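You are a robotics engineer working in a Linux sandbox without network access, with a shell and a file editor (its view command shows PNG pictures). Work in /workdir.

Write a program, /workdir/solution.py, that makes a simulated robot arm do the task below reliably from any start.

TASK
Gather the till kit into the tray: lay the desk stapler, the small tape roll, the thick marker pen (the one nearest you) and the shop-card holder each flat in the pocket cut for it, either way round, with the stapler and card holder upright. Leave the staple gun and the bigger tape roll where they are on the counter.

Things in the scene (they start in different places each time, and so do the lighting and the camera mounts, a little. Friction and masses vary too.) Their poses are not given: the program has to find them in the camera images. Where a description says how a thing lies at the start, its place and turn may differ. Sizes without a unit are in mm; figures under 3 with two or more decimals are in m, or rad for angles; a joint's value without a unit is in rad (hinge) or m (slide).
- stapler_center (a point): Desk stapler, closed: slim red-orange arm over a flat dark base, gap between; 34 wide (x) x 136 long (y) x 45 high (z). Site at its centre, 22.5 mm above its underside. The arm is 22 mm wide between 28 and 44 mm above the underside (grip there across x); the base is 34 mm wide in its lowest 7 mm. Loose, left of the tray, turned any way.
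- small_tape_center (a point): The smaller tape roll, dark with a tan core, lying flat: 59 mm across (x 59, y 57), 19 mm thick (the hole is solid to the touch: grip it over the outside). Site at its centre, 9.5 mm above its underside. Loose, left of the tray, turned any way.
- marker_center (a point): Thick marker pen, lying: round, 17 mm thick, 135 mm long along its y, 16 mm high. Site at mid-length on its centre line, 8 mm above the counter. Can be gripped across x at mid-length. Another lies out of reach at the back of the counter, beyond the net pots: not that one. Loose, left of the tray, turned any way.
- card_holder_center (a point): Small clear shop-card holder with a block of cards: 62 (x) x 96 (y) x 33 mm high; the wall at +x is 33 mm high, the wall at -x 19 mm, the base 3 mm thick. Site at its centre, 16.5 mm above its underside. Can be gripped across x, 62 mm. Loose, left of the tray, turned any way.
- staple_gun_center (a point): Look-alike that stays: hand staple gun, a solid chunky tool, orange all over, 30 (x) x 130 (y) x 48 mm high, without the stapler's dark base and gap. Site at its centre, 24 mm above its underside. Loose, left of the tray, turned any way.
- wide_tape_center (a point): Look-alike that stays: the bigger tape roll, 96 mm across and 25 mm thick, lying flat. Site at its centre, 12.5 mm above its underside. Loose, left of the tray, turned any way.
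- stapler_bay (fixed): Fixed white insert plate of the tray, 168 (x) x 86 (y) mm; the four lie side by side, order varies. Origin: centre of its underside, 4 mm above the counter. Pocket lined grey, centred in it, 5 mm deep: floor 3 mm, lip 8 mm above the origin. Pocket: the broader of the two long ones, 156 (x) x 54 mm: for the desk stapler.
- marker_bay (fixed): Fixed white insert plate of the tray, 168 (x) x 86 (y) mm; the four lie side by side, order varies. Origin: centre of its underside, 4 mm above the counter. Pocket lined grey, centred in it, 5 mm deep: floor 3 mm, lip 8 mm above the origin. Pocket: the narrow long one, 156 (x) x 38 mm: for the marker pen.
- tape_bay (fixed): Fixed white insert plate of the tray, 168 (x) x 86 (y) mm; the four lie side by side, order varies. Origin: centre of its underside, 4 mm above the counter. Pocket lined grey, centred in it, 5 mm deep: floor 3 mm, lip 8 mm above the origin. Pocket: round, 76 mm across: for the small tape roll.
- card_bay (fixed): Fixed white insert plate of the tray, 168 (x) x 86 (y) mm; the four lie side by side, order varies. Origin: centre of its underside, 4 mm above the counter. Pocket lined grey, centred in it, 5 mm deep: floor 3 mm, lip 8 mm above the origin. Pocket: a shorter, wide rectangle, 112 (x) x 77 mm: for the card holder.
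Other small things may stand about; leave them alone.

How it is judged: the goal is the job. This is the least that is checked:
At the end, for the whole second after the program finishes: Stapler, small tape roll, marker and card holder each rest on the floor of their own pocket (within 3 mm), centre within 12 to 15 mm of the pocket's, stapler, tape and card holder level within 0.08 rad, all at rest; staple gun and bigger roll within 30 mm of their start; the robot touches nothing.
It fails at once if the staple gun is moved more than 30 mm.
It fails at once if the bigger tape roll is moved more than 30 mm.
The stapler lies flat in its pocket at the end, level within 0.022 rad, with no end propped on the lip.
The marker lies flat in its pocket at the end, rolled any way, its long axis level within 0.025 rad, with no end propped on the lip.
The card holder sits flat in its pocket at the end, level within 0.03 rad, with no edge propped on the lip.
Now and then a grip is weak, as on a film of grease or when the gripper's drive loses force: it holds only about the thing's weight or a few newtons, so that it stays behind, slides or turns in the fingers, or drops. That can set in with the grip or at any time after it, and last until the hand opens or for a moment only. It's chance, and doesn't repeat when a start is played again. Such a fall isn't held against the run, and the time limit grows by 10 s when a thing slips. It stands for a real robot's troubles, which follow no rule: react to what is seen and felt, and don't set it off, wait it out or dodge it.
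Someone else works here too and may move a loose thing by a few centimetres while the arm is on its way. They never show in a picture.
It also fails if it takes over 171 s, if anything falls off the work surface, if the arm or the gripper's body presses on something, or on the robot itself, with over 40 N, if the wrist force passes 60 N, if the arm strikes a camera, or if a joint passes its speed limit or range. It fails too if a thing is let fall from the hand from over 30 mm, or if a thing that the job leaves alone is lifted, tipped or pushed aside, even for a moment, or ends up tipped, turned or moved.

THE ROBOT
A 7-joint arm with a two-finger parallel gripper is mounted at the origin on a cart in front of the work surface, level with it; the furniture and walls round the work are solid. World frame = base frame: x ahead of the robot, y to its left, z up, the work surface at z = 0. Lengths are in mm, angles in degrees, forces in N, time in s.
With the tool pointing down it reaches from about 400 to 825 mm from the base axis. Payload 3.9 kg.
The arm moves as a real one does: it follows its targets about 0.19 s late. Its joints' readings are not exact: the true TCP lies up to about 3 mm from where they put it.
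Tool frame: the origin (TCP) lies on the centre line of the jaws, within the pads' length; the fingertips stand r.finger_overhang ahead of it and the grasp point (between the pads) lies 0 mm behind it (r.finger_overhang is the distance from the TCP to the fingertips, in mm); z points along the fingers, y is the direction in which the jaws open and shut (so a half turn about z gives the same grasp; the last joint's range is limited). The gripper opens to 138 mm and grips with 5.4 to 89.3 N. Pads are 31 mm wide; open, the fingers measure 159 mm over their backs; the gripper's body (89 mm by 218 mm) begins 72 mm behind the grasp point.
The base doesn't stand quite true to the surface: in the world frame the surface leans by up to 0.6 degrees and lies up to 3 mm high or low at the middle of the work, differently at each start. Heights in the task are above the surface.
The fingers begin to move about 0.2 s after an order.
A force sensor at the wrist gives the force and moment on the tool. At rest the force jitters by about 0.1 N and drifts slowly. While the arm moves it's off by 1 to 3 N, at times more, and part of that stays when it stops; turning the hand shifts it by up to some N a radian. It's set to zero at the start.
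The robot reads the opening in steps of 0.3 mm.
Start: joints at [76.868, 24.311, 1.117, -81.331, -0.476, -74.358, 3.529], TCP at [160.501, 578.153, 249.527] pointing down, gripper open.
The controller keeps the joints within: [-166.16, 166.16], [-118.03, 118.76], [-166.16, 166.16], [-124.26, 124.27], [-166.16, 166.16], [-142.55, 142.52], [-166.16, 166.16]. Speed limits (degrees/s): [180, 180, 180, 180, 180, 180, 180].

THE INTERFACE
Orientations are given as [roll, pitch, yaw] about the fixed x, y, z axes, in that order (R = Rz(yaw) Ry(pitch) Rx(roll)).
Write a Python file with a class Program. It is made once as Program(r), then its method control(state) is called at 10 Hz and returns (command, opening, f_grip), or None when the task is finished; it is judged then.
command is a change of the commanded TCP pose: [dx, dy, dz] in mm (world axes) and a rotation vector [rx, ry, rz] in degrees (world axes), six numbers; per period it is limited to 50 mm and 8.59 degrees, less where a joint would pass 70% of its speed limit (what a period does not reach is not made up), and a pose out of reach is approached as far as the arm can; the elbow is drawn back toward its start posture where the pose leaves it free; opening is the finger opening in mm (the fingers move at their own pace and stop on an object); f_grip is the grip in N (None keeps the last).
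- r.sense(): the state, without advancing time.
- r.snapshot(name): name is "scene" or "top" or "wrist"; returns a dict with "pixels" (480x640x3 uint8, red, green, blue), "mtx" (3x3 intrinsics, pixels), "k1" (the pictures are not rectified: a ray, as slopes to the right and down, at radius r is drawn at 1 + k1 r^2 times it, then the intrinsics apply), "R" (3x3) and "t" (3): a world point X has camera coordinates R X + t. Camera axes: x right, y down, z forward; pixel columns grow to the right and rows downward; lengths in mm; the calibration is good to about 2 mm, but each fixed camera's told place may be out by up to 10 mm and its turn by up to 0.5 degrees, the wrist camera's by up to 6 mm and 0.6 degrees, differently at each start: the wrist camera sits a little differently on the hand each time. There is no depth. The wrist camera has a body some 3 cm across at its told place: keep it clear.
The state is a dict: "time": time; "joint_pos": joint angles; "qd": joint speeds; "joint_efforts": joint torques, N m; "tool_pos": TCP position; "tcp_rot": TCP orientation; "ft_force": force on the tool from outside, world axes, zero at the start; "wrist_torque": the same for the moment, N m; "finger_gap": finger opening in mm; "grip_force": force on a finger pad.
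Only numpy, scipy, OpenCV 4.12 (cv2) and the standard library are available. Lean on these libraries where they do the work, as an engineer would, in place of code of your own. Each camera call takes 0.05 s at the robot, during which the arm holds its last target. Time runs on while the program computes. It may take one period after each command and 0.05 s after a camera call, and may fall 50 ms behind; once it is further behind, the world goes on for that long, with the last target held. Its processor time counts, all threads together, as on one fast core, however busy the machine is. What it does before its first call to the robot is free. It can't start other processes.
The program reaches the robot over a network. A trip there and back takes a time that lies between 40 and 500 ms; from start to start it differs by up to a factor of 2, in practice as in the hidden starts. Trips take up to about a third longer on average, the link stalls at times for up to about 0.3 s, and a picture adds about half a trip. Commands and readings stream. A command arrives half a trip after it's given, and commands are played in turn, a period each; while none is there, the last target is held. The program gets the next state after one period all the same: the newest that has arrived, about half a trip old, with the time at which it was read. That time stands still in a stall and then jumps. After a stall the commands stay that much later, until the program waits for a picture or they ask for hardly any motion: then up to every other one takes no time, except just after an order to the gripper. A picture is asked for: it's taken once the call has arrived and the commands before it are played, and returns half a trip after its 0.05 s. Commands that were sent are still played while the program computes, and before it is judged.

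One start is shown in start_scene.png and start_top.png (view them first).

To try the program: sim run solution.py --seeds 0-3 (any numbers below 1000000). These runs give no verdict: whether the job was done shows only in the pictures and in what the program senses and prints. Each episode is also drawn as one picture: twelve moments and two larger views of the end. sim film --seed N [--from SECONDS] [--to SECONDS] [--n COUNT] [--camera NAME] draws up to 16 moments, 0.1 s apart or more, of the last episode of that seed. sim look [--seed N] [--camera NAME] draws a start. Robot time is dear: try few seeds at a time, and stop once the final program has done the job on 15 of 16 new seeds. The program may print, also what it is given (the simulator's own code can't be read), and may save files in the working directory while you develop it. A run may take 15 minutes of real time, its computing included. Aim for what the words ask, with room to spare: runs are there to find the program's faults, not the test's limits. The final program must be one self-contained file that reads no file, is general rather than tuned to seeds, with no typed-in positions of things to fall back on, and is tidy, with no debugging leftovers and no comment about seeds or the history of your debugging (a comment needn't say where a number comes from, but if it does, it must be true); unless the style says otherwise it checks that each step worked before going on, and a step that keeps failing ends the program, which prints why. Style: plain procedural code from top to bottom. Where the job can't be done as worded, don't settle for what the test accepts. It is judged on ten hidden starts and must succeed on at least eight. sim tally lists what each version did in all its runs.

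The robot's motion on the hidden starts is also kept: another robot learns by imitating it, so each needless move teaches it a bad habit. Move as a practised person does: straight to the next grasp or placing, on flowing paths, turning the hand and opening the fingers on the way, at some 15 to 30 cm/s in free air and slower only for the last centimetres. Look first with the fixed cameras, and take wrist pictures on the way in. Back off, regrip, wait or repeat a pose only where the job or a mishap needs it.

View /workdir/start_scene.png

View /workdir/start_top.png

```bash
cd /workdir; ls -la; sim --help; sim run --help; sim look --help; sim film --help; nproc; python3 -V
```

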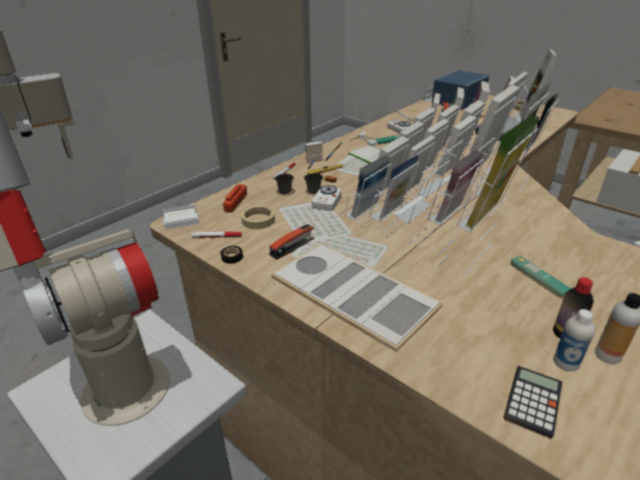

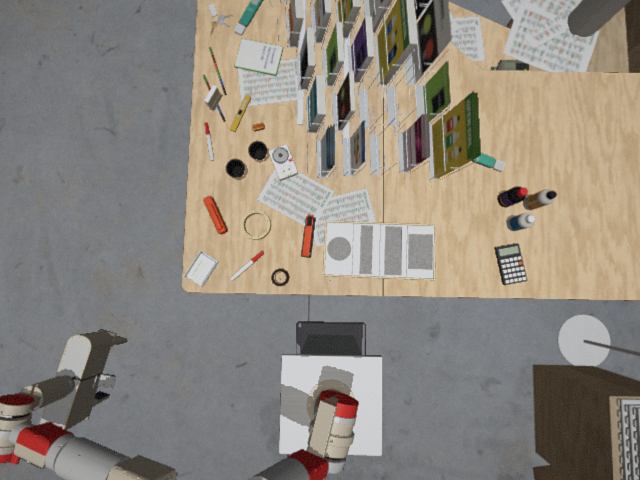

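```text
total 876
drwxr-xr-x  3 agent agent   4096 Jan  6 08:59 .
drwxr-xr-x 23 root  root    4096 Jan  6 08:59 ..
drwxr-xr-x  2 agent agent   4096 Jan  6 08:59 pics
-rw-r--r--  1 agent agent 397352 Jan  1  1970 start_scene.png
-rw-r--r--  1 agent agent 482056 Jan  1  1970 start_top.png
usage: sim [-h] {run,look,film,tally} ...

positional arguments:
  {run,look,film,tally}

options:
  -h, --help            show this help message and exit
usage: sim run [-h] [--seeds SEEDS] [--film] program

positional arguments:
  program

options:
  -h, --help     show this help message and exit
  --seeds SEEDS
  --film
usage: sim look [-h] [--seed SEED] [--camera CAMERA]

options:
  -h, --help       show this help message and exit
  --seed SEED
  --camera CAMERA
usage: sim film [-h] [--seed SEED] [--from START] [--to STOP] [--n N]
                [--camera CAMERA]

options:
  -h, --help       show this help message and exit
  --seed SEED
  --from START
  --to STOP
  --n N
  --camera CAMERA
4
Python 3.13.15
```

```bash
cd /workdir; for s in 1 2 3; do sim look --seed $s --camera top; done; sim look --seed 1 --camera wrist; sim look --seed 1; ls pics; sim tally; python3 -c "import cv2,scipy,numpy;print(cv2.__version__,scipy.__version__,numpy.__version__)"; pip list 2>/dev/null
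```

```text
picture: /workdir/pics/look_1.png
picture: /workdir/pics/look_2.png
picture: /workdir/pics/look_3.png
picture: /workdir/pics/look_4.png
picture: /workdir/pics/look_5.png
look_1.png
look_2.png
look_3.png
look_4.png
look_5.png
no runs yet
4.12.0 1.16.1 2.3.5
```

View /workdir/pics/look_1.png

View /workdir/pics/look_2.png

View /workdir/pics/look_3.png

View /workdir/pics/look_4.png

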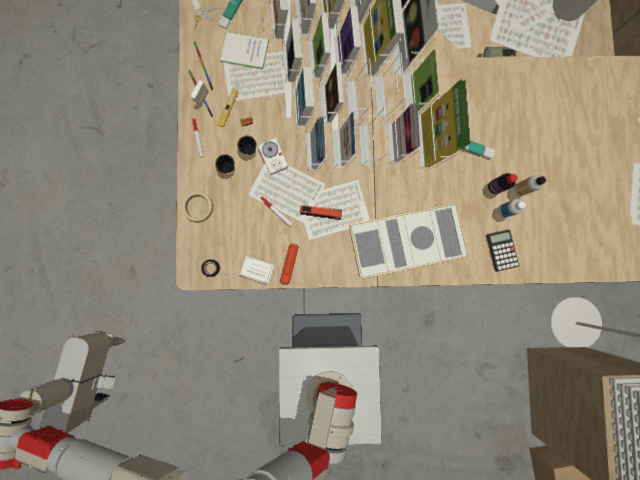

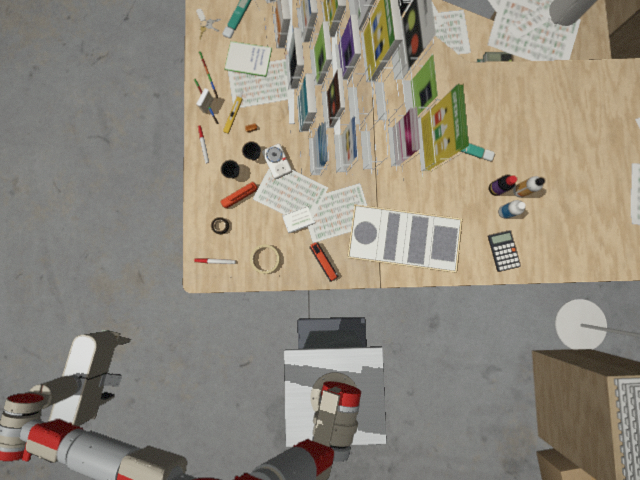

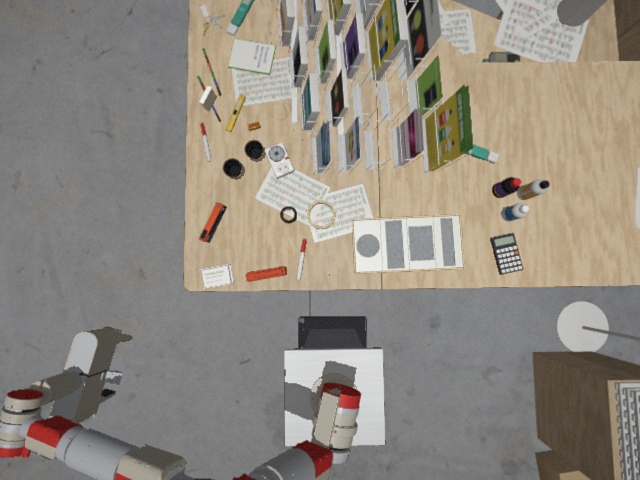

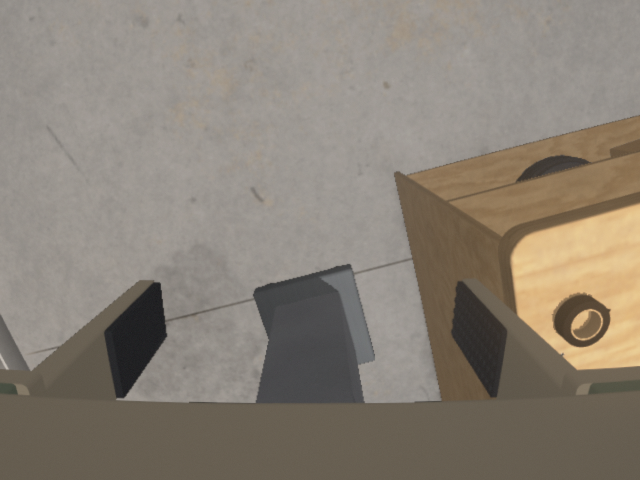

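```bash
cd /workdir; mkdir -p data; cat > probe.py <<'E'
import numpy as np, pickle, time, os
class Program:
    def __init__(s,r):
        s.r=r
        print([a for a in dir(r) if not a.startswith('_')], r.finger_overhang)
    def control(s,st):
        d={'st':st}
        for n in ('top','scene','wrist'):
            d[n]=s.r.snapshot(n); print(n,s.r.sense()['time'])
        k=len([f for f in os.listdir('data') if f.startswith('p')])
        pickle.dump(d,open('data/p%d_%d.pkl'%(k,os.getpid()),'wb'))
        np.set_printoptions(precision=3,suppress=True)
        print(st)
        for n in ('top','scene','wrist'):
            print(n,{a:b for a,b in d[n].items() if a!='pixels'}, -np.array(d[n]['R']).T@d[n]['t'])
        return None
E
sim run probe.py --seeds 0-1; ls data pics
```

```text
seed 0: ran (2.19 s)
  peaks (forces smoothed over 0.04 s; joint_speed as a share of its limit): {'wrist_N': 0.02, 'joint_speed': 0.0}
  printed:
    ['PlanningError', 'finger_overhang', 'sense', 'snapshot'] 11.0
    top 0.2083
    scene 0.5167
    wrist 0.825
    {'time': 0.0, 'joint_pos': array([ 76.971,  24.311,   1.491, -81.346,  -0.286, -74.179,   3.54 ]), 'qd': array([-0.148, -0.093, -0.123,  0.081,  0.115,  0.269,  0.001]), 'joint_efforts': array([ -0.781, -42.381,  -1.592,  19.382,  -1.043,  -0.178,   0.049]), 'tool_pos': array([155.294, 580.835, 249.056]), 'tcp_rot': array([-179.652,   -0.151,   74.866]), 'ft_force': array([0., 0., 0.]), 'wrist_torque': array([-0.002, -0.001, -0.003]), 'grip_force': 0.0, 'finger_gap': 137.6}
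    top {'mtx': array([[417.689,   0.   , 326.593],
           [  0.   , 417.689, 234.666],
           [  0.   ,   0.   ,   1.   ]]), 'k1': -0.008035588319637365, 'R': array([[-0.   , -1.   , -0.004],
           [-0.994,  0.001, -0.109],
           [ 0.109,  0.004, -0.994]]), 't': array([  24.127,  539.606, 1310.477])} [ 393.781   18.58  1361.506]
    scene {'mtx': array([[463.584,   0.   , 314.745],
           [  0.   , 463.584, 237.531],
           [  0.   ,   0.   ,   1.   ]]), 'k1': -0.005508270738247255, 'R': array([[ 0.657, -0.753, -0.036],
           [-0.425, -0.331, -0.842],
           [ 0.622,  0.569, -0.538]]), 't': array([-339.289,  259.047,  832.778])} [-185.153 -643.296  653.934]
    wrist {'mtx': array([[411.386,   0.   , 317.035],
           [  0.   , 411.386, 240.363],
           [  0.   ,   0.   ,   1.   ]]), 'k1': -0.09643888433342587, 'R': array([[ 0.965, -0.262, -0.006],
           [-0.251, -0.93 ,  0.269],
           [-0.076, -0.258, -0.963]]), 't': array([  4.148, 544.055, 584.282])} [176.66  657.812 416.501]
seed 1: ran (2.12 s)
  peaks (forces smoothed over 0.04 s; joint_speed as a share of its limit): {'wrist_N': 3.16, 'joint_speed': 0.02}
  printed:
    ['PlanningError', 'finger_overhang', 'sense', 'snapshot'] 11.0
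    top 0.1833
    scene 0.475
    wrist 0.7417
    {'time': 0.0, 'joint_pos': array([ 77.084,  24.834,   1.504, -81.788,  -0.328, -74.287,   3.644]), 'qd': array([-0.298, -1.995,  0.048,  2.084, -0.142, -0.101, -0.008]), 'joint_efforts': array([ -1.066, -27.819,  -1.276,  12.162,  -0.835,  -0.099,   0.039]), 'tool_pos': array([153.435, 577.273, 240.621]), 'tcp_rot': array([-179.74 ,    0.92 ,   74.903]), 'ft_force': array([0., 0., 0.]), 'wrist_torque': array([ 0.003, -0.006,  0.002]), 'grip_force': 0.0, 'finger_gap': 137.6}
    top {'mtx': array([[417.689,   0.   , 326.593],
           [  0.   , 417.689, 234.666],
           [  0.   ,   0.   ,   1.   ]]), 'k1': -0.008035588319637365, 'R': array([[-0.019, -1.   ,  0.003],
           [-0.997,  0.019, -0.077],
           [ 0.077, -0.005, -0.997]]), 't': array([  21.209,  501.655, 1317.502])} [ 399.564   17.717 1352.019]
    scene {'mtx': array([[463.584,   0.   , 314.745],
           [  0.   , 463.584, 237.531],
           [  0.   ,   0.   ,   1.   ]]), 'k1': -0.005508270738247255, 'R': array([[ 0.665, -0.746, -0.009],
           [-0.409, -0.354, -0.841],
           [ 0.624,  0.563, -0.541]]), 't': array([-348.53 ,  268.533,  807.255])} [-161.929 -619.734  659.509]
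    wrist {'mtx': array([[411.386,   0.   , 317.035],
           [  0.   , 411.386, 240.363],
           [  0.   ,   0.   ,   1.   ]]), 'k1': -0.09643888433342587, 'R': array([[ 0.966, -0.26 , -0.005],
           [-0.248, -0.926,  0.286],
           [-0.079, -0.275, -0.958]]), 't': array([  4.417, 536.088, 583.805])} [174.719 657.727 406.333]
2 run
data:
p0_958.pkl
p1_957.pkl

pics:
look_1.png
look_2.png
look_3.png
look_4.png
look_5.png
```

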